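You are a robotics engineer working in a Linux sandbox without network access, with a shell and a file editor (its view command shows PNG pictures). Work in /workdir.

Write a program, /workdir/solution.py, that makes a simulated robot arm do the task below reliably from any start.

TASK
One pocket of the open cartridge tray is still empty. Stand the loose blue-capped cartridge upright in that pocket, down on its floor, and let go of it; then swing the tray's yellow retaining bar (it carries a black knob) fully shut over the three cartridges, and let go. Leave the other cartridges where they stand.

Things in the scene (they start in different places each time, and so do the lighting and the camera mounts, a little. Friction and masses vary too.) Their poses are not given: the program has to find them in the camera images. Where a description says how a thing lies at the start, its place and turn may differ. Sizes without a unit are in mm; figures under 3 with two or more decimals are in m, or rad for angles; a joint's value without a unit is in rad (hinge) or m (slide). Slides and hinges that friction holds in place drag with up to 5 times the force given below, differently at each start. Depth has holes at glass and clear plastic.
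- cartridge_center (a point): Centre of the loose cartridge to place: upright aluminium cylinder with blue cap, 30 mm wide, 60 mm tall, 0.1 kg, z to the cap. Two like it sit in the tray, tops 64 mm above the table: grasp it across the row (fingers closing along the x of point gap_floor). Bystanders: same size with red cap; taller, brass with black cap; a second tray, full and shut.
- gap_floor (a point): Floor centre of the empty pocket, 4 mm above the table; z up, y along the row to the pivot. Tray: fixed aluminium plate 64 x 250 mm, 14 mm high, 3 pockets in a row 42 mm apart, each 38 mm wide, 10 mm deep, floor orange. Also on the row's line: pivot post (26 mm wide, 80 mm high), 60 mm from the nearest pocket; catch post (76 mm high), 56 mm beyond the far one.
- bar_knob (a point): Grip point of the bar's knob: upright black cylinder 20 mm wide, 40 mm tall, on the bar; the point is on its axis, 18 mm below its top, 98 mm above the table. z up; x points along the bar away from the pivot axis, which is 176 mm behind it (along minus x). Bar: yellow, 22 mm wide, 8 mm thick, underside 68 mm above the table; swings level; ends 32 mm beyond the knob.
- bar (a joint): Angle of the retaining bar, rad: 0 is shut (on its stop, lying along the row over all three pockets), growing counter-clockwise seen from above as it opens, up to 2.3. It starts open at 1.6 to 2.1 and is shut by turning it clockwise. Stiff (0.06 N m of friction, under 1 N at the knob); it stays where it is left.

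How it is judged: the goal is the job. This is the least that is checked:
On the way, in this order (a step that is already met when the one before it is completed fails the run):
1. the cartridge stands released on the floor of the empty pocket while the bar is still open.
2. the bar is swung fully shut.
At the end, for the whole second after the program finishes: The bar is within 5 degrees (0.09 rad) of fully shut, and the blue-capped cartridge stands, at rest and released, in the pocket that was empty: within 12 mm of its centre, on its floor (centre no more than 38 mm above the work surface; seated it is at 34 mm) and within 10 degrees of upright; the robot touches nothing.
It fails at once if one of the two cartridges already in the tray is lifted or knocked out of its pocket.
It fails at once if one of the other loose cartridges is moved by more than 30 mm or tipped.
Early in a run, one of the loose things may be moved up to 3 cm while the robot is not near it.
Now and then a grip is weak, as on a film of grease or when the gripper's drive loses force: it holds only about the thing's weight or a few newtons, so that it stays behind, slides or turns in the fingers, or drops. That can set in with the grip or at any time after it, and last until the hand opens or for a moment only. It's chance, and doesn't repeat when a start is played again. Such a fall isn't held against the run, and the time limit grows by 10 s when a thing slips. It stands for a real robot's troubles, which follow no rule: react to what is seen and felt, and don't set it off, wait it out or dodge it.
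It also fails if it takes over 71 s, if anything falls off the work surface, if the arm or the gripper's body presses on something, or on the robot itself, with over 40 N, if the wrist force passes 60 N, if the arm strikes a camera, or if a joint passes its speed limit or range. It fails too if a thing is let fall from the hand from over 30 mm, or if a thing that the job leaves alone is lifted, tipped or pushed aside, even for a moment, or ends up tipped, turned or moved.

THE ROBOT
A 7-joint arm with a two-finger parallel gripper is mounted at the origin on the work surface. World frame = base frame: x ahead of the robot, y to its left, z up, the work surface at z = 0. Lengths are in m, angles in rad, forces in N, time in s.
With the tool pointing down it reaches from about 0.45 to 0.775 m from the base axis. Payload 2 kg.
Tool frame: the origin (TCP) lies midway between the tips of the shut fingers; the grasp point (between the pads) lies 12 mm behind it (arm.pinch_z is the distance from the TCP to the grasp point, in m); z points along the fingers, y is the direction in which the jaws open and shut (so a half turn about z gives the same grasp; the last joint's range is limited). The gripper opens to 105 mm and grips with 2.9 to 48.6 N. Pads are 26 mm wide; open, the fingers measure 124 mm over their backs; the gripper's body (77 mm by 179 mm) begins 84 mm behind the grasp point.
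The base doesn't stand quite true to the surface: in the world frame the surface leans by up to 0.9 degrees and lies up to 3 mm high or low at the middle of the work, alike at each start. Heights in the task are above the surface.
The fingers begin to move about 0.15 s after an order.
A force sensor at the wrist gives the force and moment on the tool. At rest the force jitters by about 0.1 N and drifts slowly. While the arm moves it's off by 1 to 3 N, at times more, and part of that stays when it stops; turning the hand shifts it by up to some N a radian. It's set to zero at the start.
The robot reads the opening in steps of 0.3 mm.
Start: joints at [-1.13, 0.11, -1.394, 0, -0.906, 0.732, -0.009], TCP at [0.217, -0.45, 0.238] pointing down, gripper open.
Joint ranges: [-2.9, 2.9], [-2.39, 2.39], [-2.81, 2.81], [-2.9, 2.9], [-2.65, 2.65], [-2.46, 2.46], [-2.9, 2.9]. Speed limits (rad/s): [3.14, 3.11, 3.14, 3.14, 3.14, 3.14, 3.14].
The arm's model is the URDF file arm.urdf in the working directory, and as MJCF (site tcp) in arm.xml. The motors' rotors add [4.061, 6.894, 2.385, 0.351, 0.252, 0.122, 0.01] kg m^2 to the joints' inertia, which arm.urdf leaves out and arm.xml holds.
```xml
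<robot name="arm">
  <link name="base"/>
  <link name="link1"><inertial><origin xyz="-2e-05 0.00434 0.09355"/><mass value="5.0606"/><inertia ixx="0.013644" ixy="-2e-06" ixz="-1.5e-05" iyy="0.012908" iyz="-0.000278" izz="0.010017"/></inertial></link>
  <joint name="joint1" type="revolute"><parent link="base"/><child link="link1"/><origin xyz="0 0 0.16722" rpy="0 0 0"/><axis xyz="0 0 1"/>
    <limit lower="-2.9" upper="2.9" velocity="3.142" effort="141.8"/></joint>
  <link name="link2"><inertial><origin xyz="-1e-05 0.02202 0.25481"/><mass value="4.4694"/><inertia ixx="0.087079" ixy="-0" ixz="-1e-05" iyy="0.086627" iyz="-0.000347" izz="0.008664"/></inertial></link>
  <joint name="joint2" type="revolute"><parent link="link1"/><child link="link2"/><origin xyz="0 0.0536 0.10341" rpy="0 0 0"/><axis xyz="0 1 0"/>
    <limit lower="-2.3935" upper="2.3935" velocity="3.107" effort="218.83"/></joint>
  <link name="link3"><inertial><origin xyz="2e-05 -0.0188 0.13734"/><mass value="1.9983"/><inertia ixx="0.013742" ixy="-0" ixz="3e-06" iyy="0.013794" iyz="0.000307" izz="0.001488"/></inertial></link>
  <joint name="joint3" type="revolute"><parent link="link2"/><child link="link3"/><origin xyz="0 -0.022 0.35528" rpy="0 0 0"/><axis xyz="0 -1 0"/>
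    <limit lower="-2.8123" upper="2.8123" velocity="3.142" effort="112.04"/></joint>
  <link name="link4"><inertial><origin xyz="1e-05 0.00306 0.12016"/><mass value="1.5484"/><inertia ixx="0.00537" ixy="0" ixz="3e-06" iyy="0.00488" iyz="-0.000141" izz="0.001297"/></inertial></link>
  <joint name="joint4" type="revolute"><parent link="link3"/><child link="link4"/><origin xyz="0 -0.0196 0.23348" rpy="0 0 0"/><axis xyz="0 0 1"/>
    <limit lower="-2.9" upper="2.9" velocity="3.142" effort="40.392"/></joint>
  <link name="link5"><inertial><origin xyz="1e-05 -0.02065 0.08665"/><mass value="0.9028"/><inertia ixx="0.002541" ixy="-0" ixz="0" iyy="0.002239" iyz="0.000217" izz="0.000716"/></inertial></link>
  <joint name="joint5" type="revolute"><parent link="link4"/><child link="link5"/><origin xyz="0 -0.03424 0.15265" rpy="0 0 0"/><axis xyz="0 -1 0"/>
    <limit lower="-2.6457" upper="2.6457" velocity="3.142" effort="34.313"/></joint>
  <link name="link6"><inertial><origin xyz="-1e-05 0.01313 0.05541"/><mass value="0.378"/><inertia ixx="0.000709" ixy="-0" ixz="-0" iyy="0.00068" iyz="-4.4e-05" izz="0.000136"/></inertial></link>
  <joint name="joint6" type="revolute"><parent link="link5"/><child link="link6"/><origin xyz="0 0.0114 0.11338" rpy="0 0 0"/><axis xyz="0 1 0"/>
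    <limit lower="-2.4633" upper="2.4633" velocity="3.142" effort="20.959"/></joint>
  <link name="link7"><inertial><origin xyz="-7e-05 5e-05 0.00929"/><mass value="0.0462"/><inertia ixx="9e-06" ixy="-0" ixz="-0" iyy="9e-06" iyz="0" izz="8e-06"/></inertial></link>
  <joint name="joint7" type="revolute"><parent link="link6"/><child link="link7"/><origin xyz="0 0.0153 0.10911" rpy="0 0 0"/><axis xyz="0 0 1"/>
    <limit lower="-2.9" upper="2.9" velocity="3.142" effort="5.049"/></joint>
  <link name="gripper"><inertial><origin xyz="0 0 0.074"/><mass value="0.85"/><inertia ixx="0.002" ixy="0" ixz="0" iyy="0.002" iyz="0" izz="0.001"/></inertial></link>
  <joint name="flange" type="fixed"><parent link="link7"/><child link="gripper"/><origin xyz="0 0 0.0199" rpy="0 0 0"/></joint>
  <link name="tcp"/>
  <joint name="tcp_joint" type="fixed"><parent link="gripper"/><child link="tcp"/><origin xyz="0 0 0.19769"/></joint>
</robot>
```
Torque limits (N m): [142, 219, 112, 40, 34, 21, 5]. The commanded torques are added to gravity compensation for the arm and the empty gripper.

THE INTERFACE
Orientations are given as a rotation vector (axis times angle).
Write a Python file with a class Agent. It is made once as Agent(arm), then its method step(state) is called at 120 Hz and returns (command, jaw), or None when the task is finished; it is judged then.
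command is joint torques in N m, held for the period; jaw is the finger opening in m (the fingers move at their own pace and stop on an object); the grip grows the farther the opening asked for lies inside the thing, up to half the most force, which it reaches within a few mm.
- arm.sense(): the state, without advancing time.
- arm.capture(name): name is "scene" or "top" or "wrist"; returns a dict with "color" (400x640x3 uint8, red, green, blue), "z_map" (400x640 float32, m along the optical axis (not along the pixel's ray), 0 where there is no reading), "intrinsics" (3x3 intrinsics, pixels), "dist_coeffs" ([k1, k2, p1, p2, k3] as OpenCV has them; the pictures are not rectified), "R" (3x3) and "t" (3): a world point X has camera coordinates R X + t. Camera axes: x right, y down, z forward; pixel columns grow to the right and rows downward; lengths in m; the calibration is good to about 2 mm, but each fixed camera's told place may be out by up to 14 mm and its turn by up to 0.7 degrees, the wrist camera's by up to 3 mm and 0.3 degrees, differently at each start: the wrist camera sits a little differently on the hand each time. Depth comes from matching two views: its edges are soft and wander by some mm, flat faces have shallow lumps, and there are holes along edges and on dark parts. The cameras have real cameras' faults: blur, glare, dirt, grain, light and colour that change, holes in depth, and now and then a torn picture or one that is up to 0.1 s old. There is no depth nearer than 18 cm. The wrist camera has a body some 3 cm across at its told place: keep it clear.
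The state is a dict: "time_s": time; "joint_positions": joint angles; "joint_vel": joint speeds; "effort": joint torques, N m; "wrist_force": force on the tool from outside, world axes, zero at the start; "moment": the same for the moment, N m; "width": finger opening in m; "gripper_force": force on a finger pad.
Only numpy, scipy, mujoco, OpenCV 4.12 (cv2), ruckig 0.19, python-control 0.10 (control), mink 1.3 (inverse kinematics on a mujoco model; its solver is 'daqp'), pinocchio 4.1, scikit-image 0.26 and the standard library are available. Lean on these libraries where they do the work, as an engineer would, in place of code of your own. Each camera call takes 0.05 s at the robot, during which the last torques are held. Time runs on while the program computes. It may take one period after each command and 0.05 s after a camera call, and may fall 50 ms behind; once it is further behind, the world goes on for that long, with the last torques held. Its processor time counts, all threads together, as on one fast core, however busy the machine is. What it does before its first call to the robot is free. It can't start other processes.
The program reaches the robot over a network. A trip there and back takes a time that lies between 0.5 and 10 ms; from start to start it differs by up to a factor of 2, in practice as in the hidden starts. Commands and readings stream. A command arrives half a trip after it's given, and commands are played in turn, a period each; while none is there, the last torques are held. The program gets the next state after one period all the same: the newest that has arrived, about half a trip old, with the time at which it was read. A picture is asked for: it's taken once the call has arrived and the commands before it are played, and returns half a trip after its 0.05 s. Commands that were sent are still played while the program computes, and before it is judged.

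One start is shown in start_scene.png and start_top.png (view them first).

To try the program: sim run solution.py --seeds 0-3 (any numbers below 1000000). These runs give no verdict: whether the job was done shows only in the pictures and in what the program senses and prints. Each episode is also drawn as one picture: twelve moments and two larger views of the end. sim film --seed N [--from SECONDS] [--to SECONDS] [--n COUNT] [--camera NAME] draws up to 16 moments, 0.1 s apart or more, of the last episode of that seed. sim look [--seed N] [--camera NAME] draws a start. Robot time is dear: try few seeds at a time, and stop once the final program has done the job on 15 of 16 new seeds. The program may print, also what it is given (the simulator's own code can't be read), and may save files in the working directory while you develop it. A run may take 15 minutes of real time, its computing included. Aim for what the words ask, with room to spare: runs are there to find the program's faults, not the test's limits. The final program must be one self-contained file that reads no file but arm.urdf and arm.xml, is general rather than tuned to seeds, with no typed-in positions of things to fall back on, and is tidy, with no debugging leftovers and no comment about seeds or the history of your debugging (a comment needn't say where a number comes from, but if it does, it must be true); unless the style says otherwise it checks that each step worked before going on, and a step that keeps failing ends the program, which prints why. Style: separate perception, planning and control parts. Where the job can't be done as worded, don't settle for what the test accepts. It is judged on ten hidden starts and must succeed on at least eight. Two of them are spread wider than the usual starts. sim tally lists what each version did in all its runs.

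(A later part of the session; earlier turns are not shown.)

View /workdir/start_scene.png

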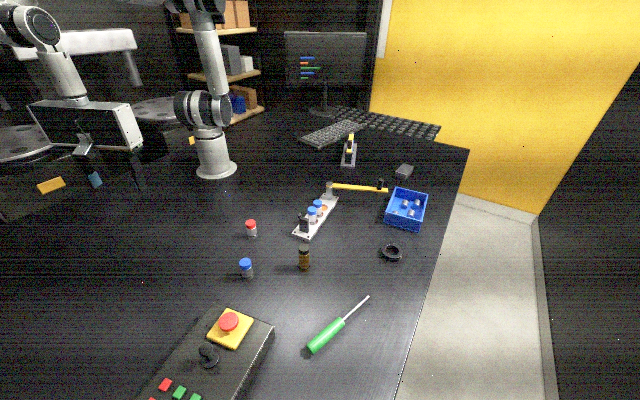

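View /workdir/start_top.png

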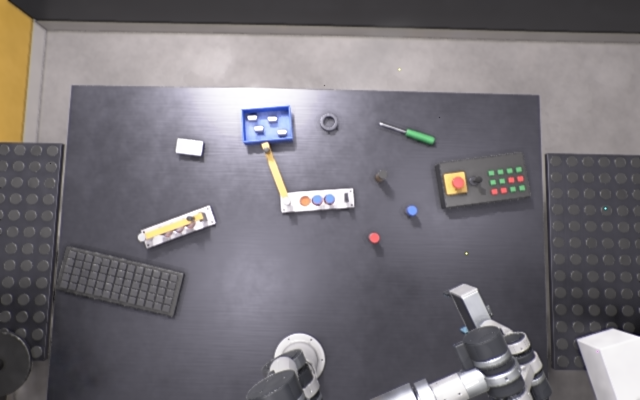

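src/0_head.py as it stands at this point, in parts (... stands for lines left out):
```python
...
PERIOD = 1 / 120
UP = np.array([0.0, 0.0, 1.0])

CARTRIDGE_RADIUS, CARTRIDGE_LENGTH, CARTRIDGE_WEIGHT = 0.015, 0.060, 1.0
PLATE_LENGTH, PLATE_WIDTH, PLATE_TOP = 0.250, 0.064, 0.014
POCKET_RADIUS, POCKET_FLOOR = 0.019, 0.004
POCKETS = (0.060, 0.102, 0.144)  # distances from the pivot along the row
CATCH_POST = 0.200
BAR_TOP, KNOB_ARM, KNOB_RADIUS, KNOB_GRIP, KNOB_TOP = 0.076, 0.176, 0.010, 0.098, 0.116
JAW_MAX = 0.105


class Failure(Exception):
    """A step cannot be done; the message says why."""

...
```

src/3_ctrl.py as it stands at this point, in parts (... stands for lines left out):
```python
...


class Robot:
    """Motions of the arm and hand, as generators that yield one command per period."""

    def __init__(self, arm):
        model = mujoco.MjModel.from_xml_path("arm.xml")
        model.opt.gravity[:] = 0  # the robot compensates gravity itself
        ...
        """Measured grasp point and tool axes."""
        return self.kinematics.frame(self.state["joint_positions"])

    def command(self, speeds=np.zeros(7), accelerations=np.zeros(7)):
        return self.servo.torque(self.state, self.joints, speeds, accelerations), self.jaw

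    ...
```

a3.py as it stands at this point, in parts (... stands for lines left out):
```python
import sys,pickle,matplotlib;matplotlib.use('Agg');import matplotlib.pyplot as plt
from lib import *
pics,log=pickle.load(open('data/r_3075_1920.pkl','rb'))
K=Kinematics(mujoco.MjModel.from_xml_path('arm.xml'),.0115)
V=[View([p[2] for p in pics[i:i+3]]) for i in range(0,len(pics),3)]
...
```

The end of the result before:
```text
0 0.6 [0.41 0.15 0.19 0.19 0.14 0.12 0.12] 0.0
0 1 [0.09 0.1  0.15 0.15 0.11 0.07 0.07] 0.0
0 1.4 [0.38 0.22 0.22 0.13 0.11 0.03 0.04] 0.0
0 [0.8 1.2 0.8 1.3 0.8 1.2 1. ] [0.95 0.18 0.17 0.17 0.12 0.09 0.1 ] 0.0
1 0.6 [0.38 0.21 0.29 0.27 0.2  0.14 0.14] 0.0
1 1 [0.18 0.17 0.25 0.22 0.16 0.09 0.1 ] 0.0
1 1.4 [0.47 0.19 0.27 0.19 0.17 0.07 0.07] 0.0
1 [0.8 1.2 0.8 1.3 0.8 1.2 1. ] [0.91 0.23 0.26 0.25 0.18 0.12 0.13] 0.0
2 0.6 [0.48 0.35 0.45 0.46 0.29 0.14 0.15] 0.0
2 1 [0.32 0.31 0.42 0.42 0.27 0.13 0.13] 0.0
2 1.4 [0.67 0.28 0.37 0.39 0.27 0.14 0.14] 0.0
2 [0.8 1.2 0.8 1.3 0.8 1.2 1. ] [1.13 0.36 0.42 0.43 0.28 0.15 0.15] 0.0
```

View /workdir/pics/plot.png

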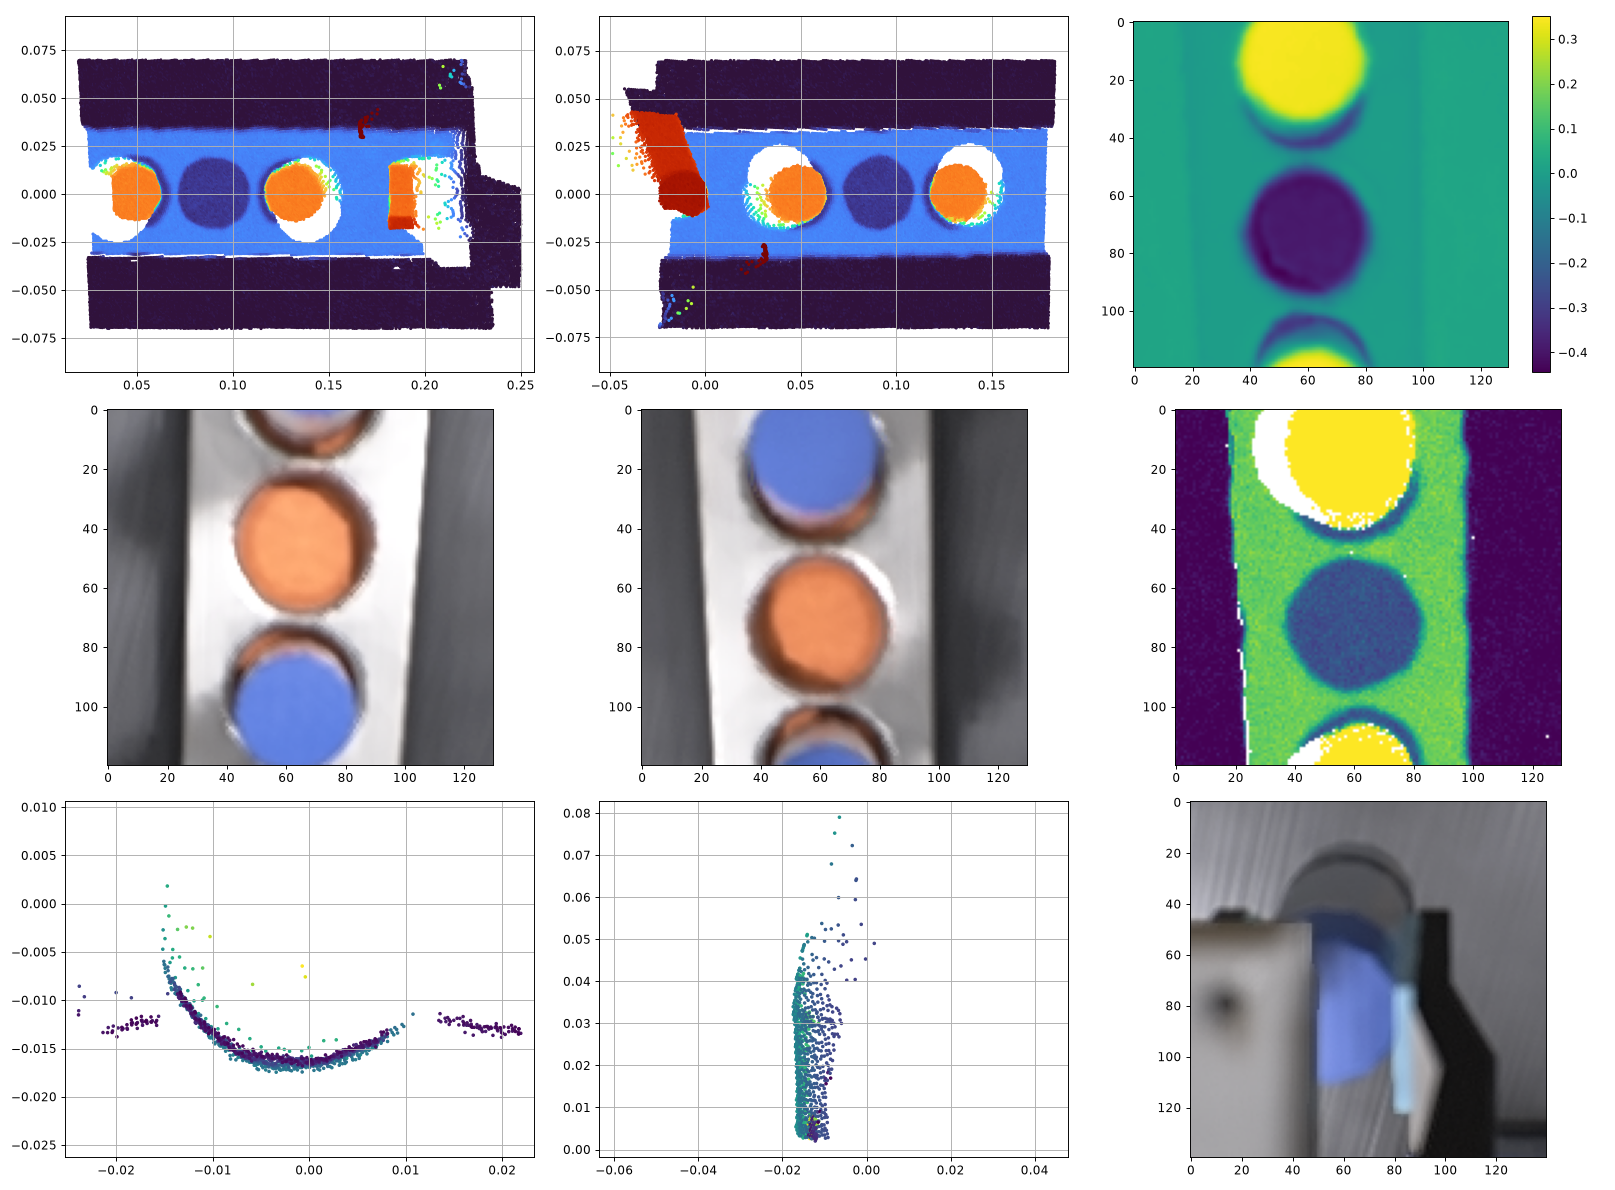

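```bash
cd /workdir; python3 - <<'E'
s=open('src/0_head.py').read()
s=s.replace("PLATE_LENGTH, PLATE_WIDTH, PLATE_TOP = 0.250, 0.064, 0.014","PLATE_LENGTH, PLATE_WIDTH, PLATE_TOP = 0.250, 0.064, 0.014")
s=s.replace("CARTRIDGE_RADIUS, CARTRIDGE_LENGTH, CARTRIDGE_WEIGHT = 0.015, 0.060, 1.0","CARTRIDGE_RADIUS, CARTRIDGE_LENGTH = 0.015, 0.060")
s=s.replace("JAW_MAX = 0.105\n","""JAW_MAX = 0.105
TRAVEL_HEIGHT = 0.16  # of the grasp point: the empty hand clears the knob
CARRY_HEIGHT = 0.030  # of a carried cartridge's foot
""")
open('src/0_head.py','w').write(s)

s=open('src/1_perc.py').read()
s=s.replace('''        return (xy - self.pivot) @ unit(self.direction + np.array([0, np.pi / 2])).T
''','''        return (xy - self.pivot) @ unit(self.direction + np.array([0, np.pi / 2])).T

    def owns(self, points):
        """Which points lie on the plate, its posts, the bar or the two cartridges it came with."""
        along, across = self.local(points[:, :2]).T
        owned = ((np.abs(along - CATCH_POST / 2) < PLATE_LENGTH / 2 + 0.005)
                 & (np.abs(across) < PLATE_WIDTH / 2 + 0.005) & (points[:, 2] < PLATE_TOP + 0.004))
        for station in (0.0, CATCH_POST, *np.delete(POCKETS, self.gap)):
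            owned |= np.hypot(along - station, across) < POCKET_RADIUS + 0.002
        along, across = self.along_bar(points[:, :2]).T
        return owned | ((along > 0) & (along < 0.215) & (np.abs(across) < 0.016)
                        & (points[:, 2] > 0.066))

    def along_bar(self, xy):
        """Coordinates along and across the bar, from the pivot."""
        return replace(self, direction=self.direction + self.bar).local(xy)


@dataclass
class Cartridge:
    centre: np.ndarray
    axis: np.ndarray  # towards the cap

    @property
    def tilt(self):
        return np.arccos(np.clip(self.axis[2], -1, 1))

    def distance(self, points):
        """Signed distance of points from its surface."""
        offsets = points - self.centre
        axial = offsets @ self.axis
        radial = np.linalg.norm(offsets - axial[:, None] * self.axis, axis=1)
        return box_distance(np.column_stack([radial - CARTRIDGE_RADIUS,
                                             np.abs(axial) - CARTRIDGE_LENGTH / 2]))

    def seated_in(self, tray):
        return (np.linalg.norm(self.centre[:2] - tray.pocket(tray.gap)) < 0.008
                and abs(self.centre[2] - POCKET_FLOOR - CARTRIDGE_LENGTH / 2) < 0.003
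                and self.tilt < 0.1)


@dataclass
class Hold:
    """How the cartridge sits in the hand."""
    foot: np.ndarray  # centre of its bottom face, in tool axes from the grasp point
    pitch: float  # pitch of the hand at which it is upright


def box_distance(excess):
    """Signed distance from a box, given by how much each point exceeds it along each axis."""
    return np.linalg.norm(np.maximum(excess, 0), axis=-1) + np.minimum(excess.max(axis=-1), 0)
''')
a=s.index('class View');b=s.index('def find_tray')
s=s[:a]+'''def median_of_three(images):
    a, b, c = images
    return np.maximum(np.minimum(a, b), np.minimum(np.maximum(a, b), c))


class View:
    """Three pictures from a camera at rest, merged and levelled on the surface they show.

    The median over the pictures removes grain and torn frames. `shift` corrects the camera's
    told place, in world axes. `height` is NaN where there is no depth and from `hand_row`
    down, where the wrist camera sees the hand.
    """

    def __init__(self, pictures, shift=0.0, hand_row=None):
        last = pictures[-1]
        depth = median_of_three([p["z_map"] for p in pictures])
        self.valid = depth > 0
        rays = pixel_rays(depth.shape, tuple(np.ravel(last["intrinsics"])),
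                          tuple(last["dist_coeffs"]))
        rotation = np.asarray(last["R"])
        eye = shift - rotation.T @ last["t"]
        sample = np.s_[::5, ::5]
        sparse = (rays[sample] * depth[sample][..., None])[self.valid[sample]]
        self.plane = fit_surface(sparse @ rotation + eye)
        table = Table(self.plane)
        self.eye = table.from_world(eye)
        self.rays = cv2.transform(rays, (rotation @ table.axes).T)
        self.points = self.eye.astype(np.float32) + self.rays * depth[..., None]
        self.height = np.where(self.valid, self.points[..., 2], np.nan)
        if hand_row is not None:
            self.height[hand_row:] = np.nan

        # Blue against red, with the grey work surface as zero.
        color = median_of_three([p["color"] for p in pictures]).astype(np.float32)
        red, _, blue = cv2.split(cv2.GaussianBlur(color, (3, 3), 0))
        self.blueness = (blue - red) / (blue + red + 30)
        self.blueness -= np.median(self.blueness[sample][np.abs(self.height[sample]) < 0.006])

    def on_level(self, pixels, z):
        """Where the rays of the chosen pixels meet the level z."""
        rays = self.rays[pixels]
        return self.eye[:2] + rays[..., :2] * ((z - self.eye[2]) / rays[..., 2:])


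class HeightMap:
    """Heights above the surface on a square grid over the arm's reach."""
    CELL, CORNER, SHAPE = 0.004, np.array([0.1, -0.8]), (225, 400)

    def __init__(self, view):
        self.grid = np.zeros(self.SHAPE, np.float32)
        self.update(view)

    def update(self, view):
        """Overwrite the cells that the view shows."""
        points = view.points[(view.height > -0.03) & (view.height < 0.15)]
        seen = np.full(self.SHAPE, -np.inf, np.float32)
        np.maximum.at(seen, self.cells(points[:, :2]), points[:, 2])
        seen = np.where(np.isinf(seen), ndimage.maximum_filter(seen, 3), seen)
        self.grid = np.where(np.isinf(seen), self.grid, seen)

    def erase(self, cartridge, margin, tray):
        """Take the loose cartridge out of the map."""
        tops = self.tops(cartridge.centre[:2], 0.07)
        lowered = np.column_stack([tops[:, :2], np.minimum(tops[:, 2], cartridge.centre[2])])
        distance = np.minimum(cartridge.distance(tops), cartridge.distance(lowered))
        self.grid[self.cells(tops[(distance < margin) & ~tray.owns(tops), :2])] = 0

    def cells(self, xy):
        index = ((xy - self.CORNER) / self.CELL).astype(int)
        return tuple(np.clip(index[..., k], 0, self.SHAPE[k] - 1) for k in (0, 1))

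    def at(self, xy):
        return self.grid[self.cells(xy)]

    def highest(self, xy, radius):
        """Greatest height within the radius of each place."""
        size = 2 * round(radius / self.CELL) + 1
        disc = cv2.getStructuringElement(cv2.MORPH_ELLIPSE, (size, size))
        return cv2.dilate(self.grid, disc)[self.cells(xy)]

    def places(self, mask):
        return self.CORNER + (np.argwhere(mask) + 0.5) * self.CELL

    def tops(self, xy, radius):
        """Top points of whatever stands within the radius."""
        raised = self.grid > 0.008
        tops = np.column_stack([self.places(raised), self.grid[raised]])
        return tops[np.linalg.norm(tops[:, :2] - xy, axis=1) < radius]


'''+s[b:]
s+='''def refine_tray(view, tray):
    """Fit the plate's long edges and the empty pocket in a wrist view from above it."""
    points = view.points[(view.height > -0.005) & (view.height < PLATE_TOP + 0.005)]
    along, across = tray.local(points[:, :2]).T
    points = points[(along > 0.02) & (along < 0.19) & (np.abs(across) < 0.07)]
    if len(points) < 2000:
        return None

    def placed(x):
        return replace(tray, pivot=x[:2] - POCKETS[tray.gap] * unit(x[2]), direction=x[2])

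    def errors(x, points, softness):
        along, across = placed(x).local(points[:, :2]).T
        to_pocket = np.hypot(np.abs(along[:, None] - POCKETS).min(axis=1), across)
        plate = 1 + np.tanh((PLATE_WIDTH / 2 - np.abs(across)) / softness)
        pocket = 1 + np.tanh((POCKET_RADIUS - to_pocket) / softness)
        return (PLATE_TOP * plate - (PLATE_TOP - POCKET_FLOOR) * pocket) / 2 - points[:, 2]

    steps = np.arange(-0.032, 0.033, 0.004)
    starts = [np.append(tray.pocket(tray.gap) + (dx, dy), tray.direction)
              for dx in steps for dy in steps]
    # The pockets repeat along the row, so start only where nothing stands.
    tall = view.points[view.height > 0.05][::10, :2]
    starts = [x for x in starts if np.sum(np.linalg.norm(tall - x[:2], axis=1) < 0.015) < 3]
    if not starts:
        return None
    x = min(starts, key=lambda x: np.abs(errors(x, points[::23], 0.002)).sum())
    for stride, softness in ((7, 0.003), (2, 0.001)):
        x = least_squares(errors, x, args=(points[::stride], softness), loss="soft_l1",
                          f_scale=0.003, x_scale=[0.001, 0.001, 0.01], max_nfev=20).x
    around = points[np.linalg.norm(points[:, :2] - x[:2], axis=1) < POCKET_RADIUS + 0.008]
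    print('DBG refine', x.round(4), len(around), np.mean(np.abs(errors(x, around, 0.001)) < 0.003).round(2))
    if len(around) < 800 or np.mean(np.abs(errors(x, around, 0.001)) < 0.003) < 0.7:
        return None
    return placed(x)


def measure_bar(view, tray):
    """Angle of the bar in a wrist view, looked for near `tray.bar`; None if not seen."""
    along, across = tray.along_bar(view.points[np.abs(view.height - BAR_TOP) < 0.005][:, :2]).T
    radius, angle = np.hypot(along, across), np.arctan2(across, along)
    near = (radius > 0.10) & (radius < 0.16) & (np.abs(angle) < 0.6)
    if near.sum() < 300:
        return None
    middle = np.median(angle[near])
    return tray.bar + angle[near & (radius * np.abs(angle - middle) < 0.016)].mean()


def blue_parts(view, tray, least):
    """Pixels of each blue patch that is no bigger than a cap and not part of the tray."""
    raised = (view.height > 0.006) & (view.height < 0.11)
    mask = raised & (view.blueness > 0.10)
    mask[mask] = ~tray.owns(view.points[mask])
    for rows, columns in blobs(mask, least):
        blueness = view.blueness[rows, columns]
        core = blueness > 0.5 * np.percentile(blueness, 80)
        pixels = rows[core], columns[core]
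        xy = view.points[pixels][:, :2]
        if np.percentile(np.linalg.norm(xy - np.median(xy, axis=0), axis=1), 85) < 0.026:
            yield pixels


def cartridge_candidates(views, heights, tray):
    """Places worth a close look for the loose cartridge, the likeliest first."""
    def crowding(xy):
        return np.mean(heights.at(xy + 0.04 * unit(np.arange(0, 6.2, 0.2))) > 0.02)

    scored = []
    for view in views:
        for pixels in blue_parts(view, tray, 8):
            xy = np.median(view.points[pixels][:, :2], axis=0)
            strength = np.median(view.blueness[pixels]) * min(len(pixels[0]) / 40, 1)
            scored.append((strength - crowding(xy), xy))
    # Glare can wash the colour out, which leaves the shape to go by.
    for cells in blobs(heights.grid > 0.04, 15):
        xy = heights.CORNER + (np.mean(cells, axis=1) + 0.5) * heights.CELL
        error = abs(np.percentile(heights.grid[cells], 75) - CARTRIDGE_LENGTH)
        if len(cells[0]) < 120 and error < 0.012:
            scored.append((0.05 - error - crowding(xy), xy))
    places = []
    taken = [tray.pocket(k) for k in range(3) if k != tray.gap]
    for _, xy in sorted(scored, key=lambda entry: -entry[0]):
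        if (0.3 < np.linalg.norm(xy) < 0.85 and xy[0] > heights.CORNER[0]
                and all(np.linalg.norm(xy - other) > 0.035 for other in places + taken)):
            places.append(xy)
    return places


def fit_standing(view, pixels):
    """The cartridge whose level top the blue pixels show, or None."""
    cap = view.points[pixels]
    level = np.percentile(cap[:, 2], 60)
    top = cap[np.abs(cap[:, 2] - level) < 0.003]
    if not 0.055 < level < 0.08 or len(top) < 200:
        return None
    (x, y), radius = cv2.minEnclosingCircle(np.ascontiguousarray(top[:, :2] * 1000))
    middle = np.array([x, y]) / 1000
    inner = cap[np.linalg.norm(cap[:, :2] - middle, axis=1) < 0.011]
    if abs(radius / 1000 - CARTRIDGE_RADIUS) > 0.003 or len(inner) < 150:
        return None
    design = np.column_stack([inner[:, :2] - middle, np.ones(len(inner))])
    *slope, level = np.linalg.lstsq(design, inner[:, 2], rcond=None)[0]
    print('DBG standing', middle.round(4), round(radius,1), np.round(slope,3), round(level,4))
    if np.hypot(*slope) > 0.1:
        return None
    return Cartridge(np.append(middle, level - CARTRIDGE_LENGTH / 2), UP)


def fit_fallen(view, pixels, tray):
    """The leaning or lying cartridge whose cap the blue pixels show, or None."""
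    cap = view.points[pixels].astype(float)
    middle = np.median(cap, axis=0)
    body = view.points[view.height > 0.008]
    body = body[np.linalg.norm(body - middle, axis=1) < CARTRIDGE_LENGTH + 0.005]
    body = body[~tray.owns(body)]
    if len(body) < 400:
        return None
    cap, body = cap[::len(cap) // 80 + 1], body[::len(body) // 300 + 1]

    def placed(x):
        return Cartridge(x[:3], np.append(np.sin(x[3]) * unit(x[4]), np.cos(x[3])))

    def errors(x):
        model = placed(x)
        below_cap = np.maximum(0.014 - (cap - model.centre) @ model.axis, 0)
        return np.concatenate([model.distance(body), model.distance(cap), below_cap])

    def start(tilt, turn):
        axis = placed([0, 0, 0, tilt, turn]).axis
        return np.append(middle - 0.025 * axis - 0.012 * (UP - axis[2] * axis), [tilt, turn])

    starts = [start(tilt, turn) for tilt in (0.3, 1.0, 1.57, 1.9) for turn in np.arange(0, 6.2, 0.3)]
    starts.sort(key=lambda x: np.minimum(np.abs(errors(x)), 0.008).sum())
    best = min((least_squares(errors, x, loss="cauchy", f_scale=0.0015, max_nfev=25,
                              x_scale=[0.01, 0.01, 0.01, 0.3, 0.3]) for x in starts[:4]),
               key=lambda fit: fit.cost)
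    model = placed(best.x)
    distance = model.distance(body)
    lowest = (model.centre[2] - abs(model.axis[2]) * CARTRIDGE_LENGTH / 2
              - np.sin(model.tilt) * CARTRIDGE_RADIUS)
    print('DBG fallen', model, np.sum(np.abs(distance) < 0.002), np.sum(distance < 0.010), lowest)
    if (np.sum(np.abs(distance) < 0.002) < 0.75 * max(np.sum(distance < 0.010), 80)
            or not -0.004 < lowest < PLATE_TOP + 0.005):
        return None
    return model


def find_cartridge(view, tray, near):
    """The loose blue-capped cartridge in a wrist view, or None."""
    parts = sorted(blue_parts(view, tray, 100),
                   key=lambda pixels: np.linalg.norm(view.points[pixels][:, :2].mean(axis=0) - near))
    for pixels in parts[:3]:
        cartridge = fit_standing(view, pixels) or fit_fallen(view, pixels, tray)
        if cartridge:
            return cartridge
    return None


def measure_hold(view, grasp_point, tool_axes):
    """Fit the part of the cartridge that sticks out below the fingers; None if not seen."""
    points = (view.points[view.valid & (view.points[..., 2] > 0.003)] - grasp_point) @ tool_axes
    points = points[(np.abs(points[:, 0]) < 0.045) & (np.abs(points[:, 1]) < 0.011)
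                    & (points[:, 2] > 0) & (points[:, 2] < 0.08)]
    side = points[points[:, 2] < 0.036]
    if len(side) < 150:
        return None

    def errors(x, points):
        across = (points[:, 0] - x[0]) * np.cos(x[2]) - points[:, 2] * np.sin(x[2])
        return np.hypot(across, points[:, 1] - x[1]) - CARTRIDGE_RADIUS

    fit = least_squares(errors, [np.median(side[:, 0]) + 0.013, 0, 0], args=(side,),
                        loss="soft_l1", f_scale=0.001, x_scale=[0.001, 0.001, 0.03], max_nfev=20)
    if np.median(np.abs(fit.fun)) > 0.001:
        return None
    offset, _, pitch = fit.x
    origin, axis = np.array([offset, 0, 0]), np.array([np.sin(pitch), 0, np.cos(pitch)])
    on_wall = points[np.abs(errors(fit.x, points)) < 0.0015]
    length = np.percentile((on_wall - origin) @ axis, 99)
    print('DBG hold', fit.x.round(4), round(length,4), len(side))
    return Hold(origin + length * axis, pitch)


'''
open('src/1_perc.py','w').write(s)

s=open('src/2_plan.py').read()
s+='''def at_travel_height(pose):
    return replace(pose, z=max(pose.z, TRAVEL_HEIGHT))


def holding_pose(hold, xy, height, heading):
    """Pose of the hand that holds the cartridge upright with its foot at xy and this height."""
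    pose = Pose(*xy, height, heading, hold.pitch)
    return pose.moved(-pose.axes @ hold.foot)


def swing(tray, start, end, shut_heading):
    """Poses of a hand that goes round with the knob, pushing it with the flat of a pad."""
    return [Pose(*tray.knob(angle), KNOB_GRIP + 0.002, shut_heading + angle)
            for angle in np.linspace(start, end, 4 + int(abs(end - start) / 0.12))]


class Planner:
    """Chooses grasps, routes and standing places that keep clear of everything else."""

    def __init__(self, kinematics, heights):
        self.kinematics, self.heights = kinematics, heights

    def obstacles(self, xy, radius):
        """Points on and under the tops of what stands near xy."""
        tops = self.heights.tops(xy, radius)
        points = np.concatenate([tops - drop * UP for drop in (0, 0.03, 0.06, 0.09)])
        return points[points[:, 2] > 0]

    @staticmethod
    def clearance(obstacles, pose, jaw, loaded=False):
        """Least distance from the hand to the obstacles, up to 20 mm."""
        inner = jaw / 2
        boxes = [((-0.013, inner, -0.03), (0.013, inner + 0.011, 0.012)),  # fingertips
                 ((-0.016, inner, -0.084), (0.016, inner + 0.028, -0.03)),  # finger roots
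                 ((-0.039, -0.09, -0.2), (0.039, 0.09, -0.084)),  # body
                 ((-0.1, -0.045, -0.2), (0, 0.045, -0.09))]  # camera and its bracket
        if loaded:
            boxes.append(((-0.04, -inner, -0.03), (0.04, inner, 0.05)))
        points = (obstacles - pose.point) @ pose.axes
        points[:, 1] = np.abs(points[:, 1])
        least = 0.02
        for low, high in boxes:
            close = points[(points[:, 2] < high[2] + 0.02) & (points[:, 1] < high[1] + 0.02)]
            least = box_distance(np.maximum(low - close, close - high)).min(initial=least)
        return least

    def reachable(self, joints, *poses):
        for start, goal in zip(poses, poses[1:]):
            path = self.kinematics.follow(line(start, goal), joints)
            if path is None:
                return False
            joints = path[-1]
        return True

    def viewpoint(self, pose, joints, camera, xy, headings):
        """The first reachable pose with the camera straight above xy."""
        for heading in headings:
            goal = Pose(*xy, TRAVEL_HEIGHT, wind(heading, xy, heading))
            goal = goal.moved(-goal.axes @ (camera * [1, 1, 0]))
            if np.linalg.norm(goal.xy) > 0.33 and self.reachable(joints, pose, goal):
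                return goal
        return None

    def grasp(self, pose, joints, cartridge):
        """Grasp pose, jaw opening and the hold that results.

        A standing cartridge is taken along its axis, near the top. A lying one is taken at a
        slant, so that the opposite slant stands it up.
        """
        lying = cartridge.tilt > 0.7
        point = cartridge.centre + (0.006 if lying else 0.017) * cartridge.axis
        point[2] = max(point[2], 0.022)
        obstacles = self.obstacles(point[:2], 0.22 if lying else 0.13)
        options = []
        for turn in bearing(cartridge.axis) + np.radians(np.arange(0, 360, 10)):
            skew = abs(cartridge.axis[:2] @ unit(turn + np.pi / 2))
            if skew > (0.2 if lying else 0.5):
                continue
            heading = wind(turn, point, pose.heading)
            lean = np.arctan2(-cartridge.axis[:2] @ unit(turn), cartridge.axis[2])
            for share in (0.5, 0.35) if lying else (1.0,):
                goal = Pose(*point, heading, share * lean)
                foot = (cartridge.centre - cartridge.axis * CARTRIDGE_LENGTH / 2 - point) @ goal.axes
                hold = Hold(foot * [1, 0, 1], goal.pitch - lean)
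                for jaw in (0.06, 0.042):
                    room = min(self.clearance(obstacles, goal, jaw), jaw - 2 * CARTRIDGE_RADIUS)
                    cost = abs(heading - pose.heading) + 8 * skew - 4 * share - 400 * room
                    if room > 0.001:
                        options.append((cost, goal, jaw, hold))
        for _, goal, jaw, hold in sorted(options, key=lambda option: option[0]):
            if self.reachable(joints, pose, at_travel_height(goal), goal):
                return goal, jaw, hold
        raise Failure("the hand cannot get at the cartridge where it is")

    def route(self, start, tray):
        """Waypoints to the empty pocket and the height of the foot along them.

        The route stays low, goes round things rather than over them where it can, and enters
        the row from the side.
        """
        gap = tray.pocket(tray.gap)
        along, across = tray.local(start) - tray.local(gap)
        if abs(along) < 0.01 and abs(across) < 0.07:
            return [gap], CARRY_HEIGHT
        steps = np.arange(-0.2, 0.21, 0.025)
        detours = np.stack(np.meshgrid(steps, steps), axis=-1).reshape(-1, 2)
        options = []
        for side in (-1, 1):
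            entry = gap + 0.075 * unit(tray.direction + side * np.pi / 2)
            vias = (start + entry) / 2 + detours
            path = np.concatenate([np.linspace(start, vias, 30), np.linspace(vias, entry, 30)])
            height = np.maximum(self.heights.highest(path, 0.04).max(axis=0) + 0.012, CARRY_HEIGHT)
            tight = np.mean(self.heights.highest(path, 0.06) > CARRY_HEIGHT, axis=0)
            radius = np.linalg.norm(path, axis=2)
            strain = np.maximum(np.abs(radius - 0.58) - 0.18, 0).max(axis=0)
            length = np.linalg.norm(np.diff(path, axis=0), axis=2).sum(axis=0)
            bent = np.linalg.norm(detours, axis=1) > 0.001
            cost = length + 0.1 * bent + 0.3 * tight + 10 * height + 5 * strain
            k = cost.argmin()
            options.append((cost[k], [vias[k], entry, gap] if bent[k] else [entry, gap], height[k]))
        return min(options, key=lambda option: option[0])[1:]

    def standing_place(self, pose, joints, hold):
        """Poses that bring the held cartridge upright over a free spot, and that spot."""
        steps = np.arange(-0.15, 0.151, 0.03)
        spots = pose.xy + np.stack(np.meshgrid(steps, steps), axis=-1).reshape(-1, 2)
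        spots = spots[(self.heights.highest(spots, 0.04) < 0.008)
                      & (np.abs(np.linalg.norm(spots, axis=1) - 0.59) < 0.17)]
        options = [(spot, turn) for spot in spots for turn in np.radians([0, 45, -45, 90, -90])]
        options.sort(key=lambda option: np.linalg.norm(option[0] - pose.xy) + 0.05 * abs(option[1]))
        obstacles = self.obstacles(pose.xy, 0.4)
        for spot, turn in options[:120]:
            goal = holding_pose(hold, spot, 0, wind(pose.heading + turn, spot, pose.heading))
            if self.clearance(obstacles, goal, 0.06) < 0.012:
                continue
            for lift in (CARRY_HEIGHT, 0.08, 0.15):
                over = goal.moved(lift * UP)
                raised = replace(pose, z=max(pose.z, over.z))
                if (all(self.clearance(obstacles, p, 2 * CARTRIDGE_RADIUS, True) > 0.005
                        for p in line(raised, over))
                        and self.reachable(joints, pose, raised, over, goal)):
                    return [raised, over], spot
        raise Failure("there is no free place to stand the cartridge")


'''
open('src/2_plan.py','w').write(s)

s=open('src/3_ctrl.py').read()
s=s[:s.index('    def command')]+'''    def set_table(self, table):
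        self.kinematics.table = table
        self.pose = self.kinematics.upright_pose(self.joints)

    def command(self, speeds=np.zeros(7), accelerations=np.zeros(7)):
        return self.servo.torque(self.state, self.joints, speeds, accelerations), self.jaw

    def hold(self, duration):
        for _ in range(round(duration / PERIOD)):
            yield self.command()

    def rest(self):
        """Settle, then leave the arm to its joint friction while no commands are sent."""
        yield from self.hold(0.15)
        yield np.zeros(7), self.jaw

    def follow(self, poses, speed, stop=None):
        """Run through the poses; returns True if `stop` ended the motion early."""
        joints = self.kinematics.follow(poses, self.joints)
        if joints is None:
            raise Failure(f"the arm cannot reach {np.round(poses[-1].point, 3)}")
        trajectory = Trajectory(poses, joints, speed)
        time, rate, stopped = 0.0, 1.0, False
        while time < trajectory.duration and rate > 0:
            time += rate * PERIOD
            self.pose, self.joints, speeds, accelerations = trajectory.at(time)
            yield self.command(rate * speeds, rate ** 2 * accelerations)
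            stopped = stopped or (stop is not None and stop())
            if stopped:
                rate -= self.BRAKING * PERIOD / speed
        return stopped

    def move(self, goal, speed=0.45, stop=None):
        return (yield from self.follow(line(self.pose, goal), speed, stop))

    def pushed(self, direction, limit):
        """A test for the force along the direction having grown by the limit."""
        before = self.force
        return lambda: (self.force - before) @ direction > limit

    def set_jaw(self, opening):
        """Order an opening and wait until the fingers have stopped."""
        self.jaw = opening
        yield from self.hold(0.25)
        for _ in range(15):
            before = self.state["width"]
            yield from self.hold(0.08)
            if abs(self.state["width"] - before) < 0.0005:
                break

    def holds(self, radius):
        """Whether the fingers have stopped on something of this radius."""
        return abs(self.state["width"] - 2 * radius) < 0.005


'''
s=s.replace('''one command per period."""
''','''one command per period."""
    BRAKING = 3.0  # m/s^2
''')
open('src/3_ctrl.py','w').write(s)
E
cat > src/4_job.py <<'E'
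# ----------------------------------------------------------------------- job

class Job:
    """The steps of the task, each checked before the next begins."""
    HAND_ROW = 218  # the hand fills the wrist picture below this row

    def __init__(self, arm, robot):
        self.arm, self.robot = arm, robot
        self.tray = self.heights = self.planner = self.home = None
        self.candidates = []
        self.camera = None  # told place of the wrist camera, in tool axes from the grasp point
        self.camera_error = np.zeros(3)  # of what it sees, in tool axes

    def run(self):
        self.home = self.robot.pose
        try:
            yield from self.locate_tray()
            yield from self.seat_cartridge()
            yield from self.shut_bar()
            self.say("done: the cartridge is seated and the bar is shut")
        except Failure as reason:
            self.say(f"giving up: {reason}")
        yield from self.robot.rest()

    def say(self, text):
        print(f"{self.robot.state['time_s']:5.1f} s  {text}")

    def pictures(self, camera):
        yield from self.robot.rest()
        return [self.arm.capture(camera) for _ in range(3)]

    def look(self):
        pictures = yield from self.pictures("wrist")
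        return View(pictures, -self.robot.pose.axes @ self.camera_error, self.HAND_ROW)

    def rise(self):
        if self.robot.pose.z < TRAVEL_HEIGHT - 0.01:
            yield from self.robot.move(at_travel_height(self.robot.pose), 0.25)

    def look_down_on(self, xy, *headings):
        """A wrist view from straight above xy, or None if that is out of reach."""
        robot = self.robot
        yield from self.rise()
        goal = self.planner.viewpoint(robot.pose, robot.joints, self.camera, xy, headings)
        if goal is None:
            return None
        yield from robot.move(goal)
        return (yield from self.look())

    # Finding the tray

    def locate_tray(self):
        view = yield from self.look()
        point, axes = self.robot.frame()
        self.camera = (Table(view.plane).to_world(view.eye) - point) @ axes
        for camera in ("top", "scene", "top"):
            pictures = yield from self.pictures(camera)
            self.heights = HeightMap(View(pictures))
            self.planner = Planner(self.robot.kinematics, self.heights)
            rough = find_tray(self.heights)
            if rough is not None:
                views = yield from self.measure_tray(rough)
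                if views:
                    shift = np.append(self.tray.pocket(1) - rough.pocket(1), 0)
                    self.overview = camera, shift
                    yield from self.map_scene(pictures, views)
                    return
                yield from self.robot.move(self.home)
            self.say(f"the {camera} camera did not lead to the open tray")
        raise Failure("the open tray was not found")

    def measure_tray(self, tray):
        """Look at the empty pocket twice, half a turn apart, and return the views.

        The wrist camera's mounting error turns with the hand, so the mean of the two results
        is free of it, and half their difference is that error.
        """
        heading = wind(tray.direction, tray.pivot, self.robot.pose.heading, np.pi)
        views, trays = [], []
        for turn in (np.pi, 0):
            for _ in range(2):
                view = yield from self.look_down_on(tray.pocket(tray.gap), heading + turn)
                found = view and refine_tray(view, tray)
                if found:
                    break
            else:
                return None
            tray = found
            views.append(view)
            trays.append(tray)
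        first, second = trays
        error = (second.pocket(tray.gap) - first.pocket(tray.gap)) / 2
        if np.linalg.norm(error) > 0.009:
            return None
        self.camera_error = np.append(error, 0) @ self.robot.pose.axes
        self.tray = replace(tray, pivot=(first.pivot + second.pivot) / 2,
                            direction=(first.direction + second.direction) / 2)
        self.robot.set_table(Table((views[0].plane + views[1].plane) / 2))
        print('DBG', self.tray, self.camera_error.round(4), ((views[0].plane + views[1].plane) / 2).round(4))
        return views

    def map_scene(self, pictures, wrist_views=()):
        """Map the obstacles and list the places where the loose cartridge may be."""
        overview = View(pictures, self.overview[1])
        side_view = View((yield from self.pictures("scene")))
        for view in (overview, *wrist_views):
            self.heights.update(view)
        self.candidates = cartridge_candidates([overview, side_view], self.heights, self.tray)
        print('DBG cands', np.round(self.candidates,3).tolist())

    # Seating the cartridge

    def seat_cartridge(self):
        cartridge = yield from self.locate_cartridge(self.candidates)
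        for _ in range(6):
            last_seen = yield from self.handle(cartridge)
            cartridge = yield from self.locate_cartridge([last_seen])
            if cartridge.seated_in(self.tray):
                self.say("the cartridge stands in the pocket")
                return
            self.say(f"the cartridge is not seated yet (tilt {np.degrees(cartridge.tilt):.0f} deg)")
        raise Failure("the cartridge would not go into the pocket")

    def locate_cartridge(self, places):
        """Look closely at the places, then at what the fixed cameras show with the arm aside."""
        for attempt in range(3):
            if attempt:
                self.say("searching for the cartridge")
                yield from self.robot.move(self.home)
                yield from self.map_scene((yield from self.pictures(self.overview[0])))
                places = self.candidates
            for place in places[:4]:
                cartridge = yield from self.inspect(place)
                if cartridge:
                    return cartridge
        raise Failure("the loose blue-capped cartridge was not found")

    def inspect(self, place):
        """Measure the cartridge near the place, once it is at rest below the camera."""
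        for _ in range(5):
            headings = self.robot.pose.heading + np.radians([0, 45, -45, 90, -90, 135, -135, 180])
            view = yield from self.look_down_on(place, *headings)
            cartridge = view and find_cartridge(view, self.tray, place)
            if not cartridge:
                return None
            self.heights.erase(Cartridge(np.append(place, cartridge.centre[2]), cartridge.axis),
                               0.012, self.tray)
            self.heights.update(view)
            self.heights.erase(cartridge, 0.012, self.tray)
            if np.linalg.norm(cartridge.centre[:2] - place) < (0.004 if cartridge.tilt else 0.02):
                return cartridge
            place = cartridge.centre[:2]
        return None

    def handle(self, cartridge):
        """Pick the cartridge up and seat it, or stand it up for a better grasp.

        Ends with the hand open, and returns where the cartridge was last known to be.
        """
        robot = self.robot
        hold = yield from self.pick(cartridge)
        if hold and abs(hold.pitch) < 0.1:
            hold = yield from self.check_hold(hold)
        if hold and (abs(hold.pitch) > 0.15 or hold.foot[2] > 0.056):
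            yield from self.stand_up(hold)
        elif hold and (yield from self.carry(hold)):
            yield from self.insert(hold)
        place = robot.pose.xy
        yield from robot.set_jaw(max(0.05, robot.state["width"] + 0.004))
        return place

    def dropped(self):
        return self.robot.state["width"] < CARTRIDGE_RADIUS * 1.5

    def pick(self, cartridge):
        """Grasp and lift the cartridge; returns the planned hold, or None."""
        robot = self.robot
        goal, robot.jaw, hold = self.planner.grasp(robot.pose, robot.joints, cartridge)
        print('DBG grasp', goal.vector.round(4), robot.jaw)
        yield from robot.move(at_travel_height(goal))
        yield from robot.move(goal.moved(0.035 * UP), 0.25)
        if (yield from robot.move(goal, 0.06, robot.pushed(UP, 8))):
            self.say("the fingers met something on the way down")
            return None
        yield from robot.set_jaw(0.012)
        if not robot.holds(CARTRIDGE_RADIUS):
            self.say("the fingers did not close on the cartridge")
            return None
        lift = max(CARRY_HEIGHT - max(goal.z - hold.foot[2], 0), 0.01)
        yield from robot.move(goal.moved(lift * UP), 0.1)
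        if self.dropped():
            self.say("the cartridge stayed behind")
            return None
        return hold

    def check_hold(self, hold):
        """The hold as the wrist camera sees it now, or None if the hand is empty."""
        view = yield from self.look()
        seen = measure_hold(view, *self.robot.frame())
        yield self.robot.command()
        if self.dropped():
            self.say("the cartridge slipped out of the hand")
            return None
        if seen and (seen.foot[2] - hold.foot[2] > 0.005 or abs(seen.pitch - hold.pitch) > 0.1):
            self.say("the cartridge has moved in the fingers")
        return seen or hold

    def carry(self, hold):
        """Bring the cartridge over the empty pocket; returns whether it is still held."""
        robot, tray = self.robot, self.tray
        start = (robot.pose.point + robot.pose.axes @ hold.foot)[:2]
        waypoints, height = self.planner.route(start, tray)
        print('DBG route', np.round(waypoints,3).tolist(), height)
        heading = wind(tray.direction, waypoints[-1], robot.pose.heading, np.pi)
        if height > CARRY_HEIGHT + 0.005:
            yield from robot.move(holding_pose(hold, start, height, robot.pose.heading), 0.2)
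        for xy in waypoints:
            if (yield from robot.move(holding_pose(hold, xy, height, heading), 0.2, self.dropped)):
                self.say("the cartridge slipped out of the hand")
                return False
        return True

    def lower(self, hold, xy, floor):
        """Lower the cartridge until it bears on something; returns its height over the floor."""
        robot = self.robot
        seated = holding_pose(hold, xy, floor, robot.pose.heading)
        touching = robot.pushed(UP, 4)
        for height, speed in ((0.02, 0.12), (0.005, 0.03), (-0.006, 0.012)):
            if (robot.pose.z > seated.z + height + 0.002
                    and (yield from robot.move(seated.moved(height * UP), speed, touching))):
                break
        print('DBG lower', round(robot.pose.z - seated.z,4), robot.force.round(1))
        return robot.pose.z - seated.z

    def insert(self, hold):
        """Set the cartridge on the pocket's floor, or on the table if it will not go in."""
        robot, gap = self.robot, self.tray.pocket(self.tray.gap)
        for _ in range(3):
            hold = yield from self.check_hold(hold)
            if hold is None:
                return
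            if abs(hold.pitch) > 0.25:
                break
            above = holding_pose(hold, gap, PLATE_TOP + 0.008, robot.pose.heading)
            yield from robot.move(above, 0.1, robot.pushed(UP, 6))
            if (yield from self.lower(hold, gap, POCKET_FLOOR)) < 0.006:
                return
            self.say("the cartridge stopped above the pocket's floor")
            yield from robot.move(holding_pose(hold, gap, CARRY_HEIGHT, robot.pose.heading), 0.1)
        yield from self.stand_up(hold)

    def stand_up(self, hold):
        """Set the cartridge upright on a free part of the table."""
        self.say("standing the cartridge on the table to grasp it again")
        robot = self.robot
        yield from robot.rest()
        poses, spot = self.planner.standing_place(robot.pose, robot.joints, hold)
        for pose in poses:
            if (yield from robot.move(pose, 0.2, self.dropped)):
                self.say("the cartridge slipped out of the hand")
                return
        yield from robot.hold(0.15)
        yield from self.lower(hold, spot, 0)

    # Shutting the bar

    def shut_bar(self):
        tray = self.tray
        halfway = wind(tray.direction + tray.bar / 2, tray.pivot, bearing(tray.pivot), np.pi)
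        shut_heading = halfway - tray.bar / 2
        yield from self.locate_bar(shut_heading)
        for _ in range(4):
            yield from self.swing_bar(shut_heading)
            view = yield from self.locate_bar(shut_heading)
            if tray.bar < 0.03:
                return
            self.say(f"the bar is still open by {np.degrees(tray.bar):.0f} deg")
        raise Failure("the bar would not shut")

    def locate_bar(self, shut_heading):
        """Measure the bar's angle, looking first where it should be, then along its swing."""
        tray = self.tray
        for guess in (tray.bar, 0.3, 1.1, 1.9):
            heading = shut_heading + guess
            place = tray.pivot + 0.15 * unit(tray.direction + guess)
            view = yield from self.look_down_on(place, heading, heading + np.pi)
            angle = view and measure_bar(view, replace(tray, bar=guess))
            if angle is not None:
                print('DBG bar', round(tray.bar,3), round(angle,4))
                tray.bar = angle
                return
        raise Failure("the bar was not found")

    def swing_bar(self, shut_heading):
        """Take the knob lightly, turn the bar until it meets its stop, and let go."""
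        robot, tray = self.robot, self.tray
        nearly = min(tray.bar, 0.05)
        arc = swing(tray, tray.bar, nearly, shut_heading)
        robot.jaw = 0.05
        yield from robot.move(at_travel_height(arc[0]))
        if (yield from robot.move(arc[0], 0.08, robot.pushed(UP, 8))):
            self.say("the fingers met something above the knob")
            return
        yield from robot.set_jaw(2 * KNOB_RADIUS - 0.0015)
        print('DBG knob', robot.state['width'], robot.state['gripper_force'])
        before = robot.force
        jammed = yield from robot.follow(arc, 0.16, lambda: np.linalg.norm(robot.force - before) > 25)
        if not jammed:
            yield from robot.hold(0.1)
            on_stop = robot.pushed(np.append(unit(tray.direction + np.pi / 2), 0), 4)
            yield from robot.follow(swing(tray, nearly, -0.04, shut_heading), 0.012, on_stop)
        tray.bar = robot.pose.heading - shut_heading
        print('DBG swing', jammed, round(tray.bar,4), robot.force.round(1))
        yield from robot.set_jaw(0.045)


class Agent:
    def __init__(self, arm):
        cv2.setNumThreads(1)
        self.robot = Robot(arm)
        self.steps = Job(arm, self.robot).run()

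    def step(self, state):
        self.robot.update(state)
        return next(self.steps, None)
E
sed -i 's/servo.trim/servo.friction/' src/rec.py
cat > build.sh <<'E'
cat src/[0-4]*.py > lib.py; cat lib.py src/rec.py > dev.py; grep -v "print('DBG" lib.py > solution.py
E
sh build.sh; sed -i 's/v.color\[/median_of_three([p[2]["color"] for p in pics[i:i+3]])[/' show.py
python3 - <<'E'
from lib import *
import pickle,time
pics,log=pickle.load(open('data/r_3075_1920.pkl','rb'))
V=[View([p[2] for p in pics[i:i+3]],0,218 if pics[i][0]=='wrist' else None) for i in range(0,len(pics),3)]
def T(f,*a):
    t=time.process_time();r=f(*a);print(f.__name__,round(time.process_time()-t,3),r);return r
H=HeightMap(V[0]);t=find_tray(H);T(cartridge_candidates,V[:2],H,t)
t=T(refine_tray,V[2],t);t=T(refine_tray,V[4],t);T(measure_bar,V[3],t)
for v in V[2],V[4]:print([v.on_level(b,.009).mean(0) for b in blobs(v.blueness<-.2,800)])
c=T(find_cartridge,V[5],t,np.array([.58,-.285]));print([V[5].on_level(b,.06).mean(0) for b in blobs(V[5].blueness>.17,800)])
K=Kinematics(mujoco.MjModel.from_xml_path('arm.xml'),.0115);K.table=Table(V[5].plane)
T(measure_hold,V[8],*K.frame(pics[24][1]['joint_positions']))
T(H.update,V[5]);H.erase(c,.012,t);P=Planner(K,H);q=pics[15][1]['joint_positions']
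g,j,h=T(P.grasp,K.upright_pose(q),q,c);T(P.route,c.centre[:2],t);T(P.standing_place,K.upright_pose(q),q,Hold(np.array([-.025,0,.025]),-.78))
T(P.grasp,K.upright_pose(q),q,Cartridge(np.array([.6,-.28,.015]),np.array([0,1.,0])))
E
```

```text
DBG tray misfit 0.5231222 708
cartridge_candidates 0.009 [array([ 0.579068  , -0.28762513], dtype=float32), array([ 0.474     , -0.33418182]), array([ 0.52248485, -0.16781818])]
DBG refine [ 0.5008 -0.0616 -1.3318] 3420 0.99
refine_tray 0.177 Tray(pivot=array([0.47669286, 0.03749632]), direction=np.float64(-1.3318194576431293), gap=1, bar=np.float64(1.9198621771937625))
DBG refine [ 0.5004 -0.0612 -1.3136] 3246 0.98
refine_tray 0.305 Tray(pivot=array([0.47440392, 0.03746324]), direction=np.float64(-1.3135582200267224), gap=1, bar=np.float64(1.9198621771937625))
measure_bar 0.013 1.9021931418879916
[array([ 0.50072405, -0.06164758])]
[array([ 0.50032921, -0.06101228]), array([0.49785276, 0.08603868])]
DBG standing [ 0.5992 -0.284 ] 14.6 [-0.002 -0.004] 0.0599
find_cartridge 0.002 Cartridge(centre=array([ 0.59920074, -0.28399377,  0.02990491]), axis=array([0., 0., 1.]))
[array([ 0.59892691, -0.2842383 ]), array([ 0.50962601, -0.10234773])]
DBG hold [-0.001  -0.0011 -0.0279] 0.0432 751
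measure_hold 0.014 Hold(foot=array([-0.00223478,  0.        ,  0.04318495]), pitch=np.float64(-0.02786058698603014))
update 0.031 None
grasp 0.034 (Pose(x=np.float64(0.5992007446289063), y=np.float64(-0.2839937744140625), z=np.float64(0.04690491396634827), heading=np.float64(-1.3962634015954638), pitch=np.float64(0.0)), 0.06, Hold(foot=array([5.75583996e-18, 0.00000000e+00, 4.70000000e-02]), pitch=np.float64(0.0)))
route 0.048 ([array([ 0.61104338, -0.16304678]), array([ 0.57288602, -0.04209979]), array([ 0.50035379, -0.06118058])], np.float32(0.03))
standing_place 0.034 ([Pose(x=np.float64(0.5861605933630506), y=np.float64(-0.20015434934494822), z=np.float64(0.16235142572083114), heading=np.float64(-1.312138491472127), pitch=0.0), Pose(x=np.float64(0.5861117763669375), y=np.float64(-0.1999698452605448), z=np.float64(0.06535482393031719), heading=np.float64(-1.312138491472127), pitch=-0.78)], array([ 0.58616059, -0.20015435]))
grasp 0.031 (Pose(x=np.float64(0.6), y=np.float64(-0.274), z=np.float64(0.022), heading=np.float64(-1.5707963267948966), pitch=np.float64(0.5497787143782138)), 0.06, Hold(foot=array([-0.02703756, -0.        ,  0.02477843]), pitch=np.float64(-1.0210176124166828)))
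```

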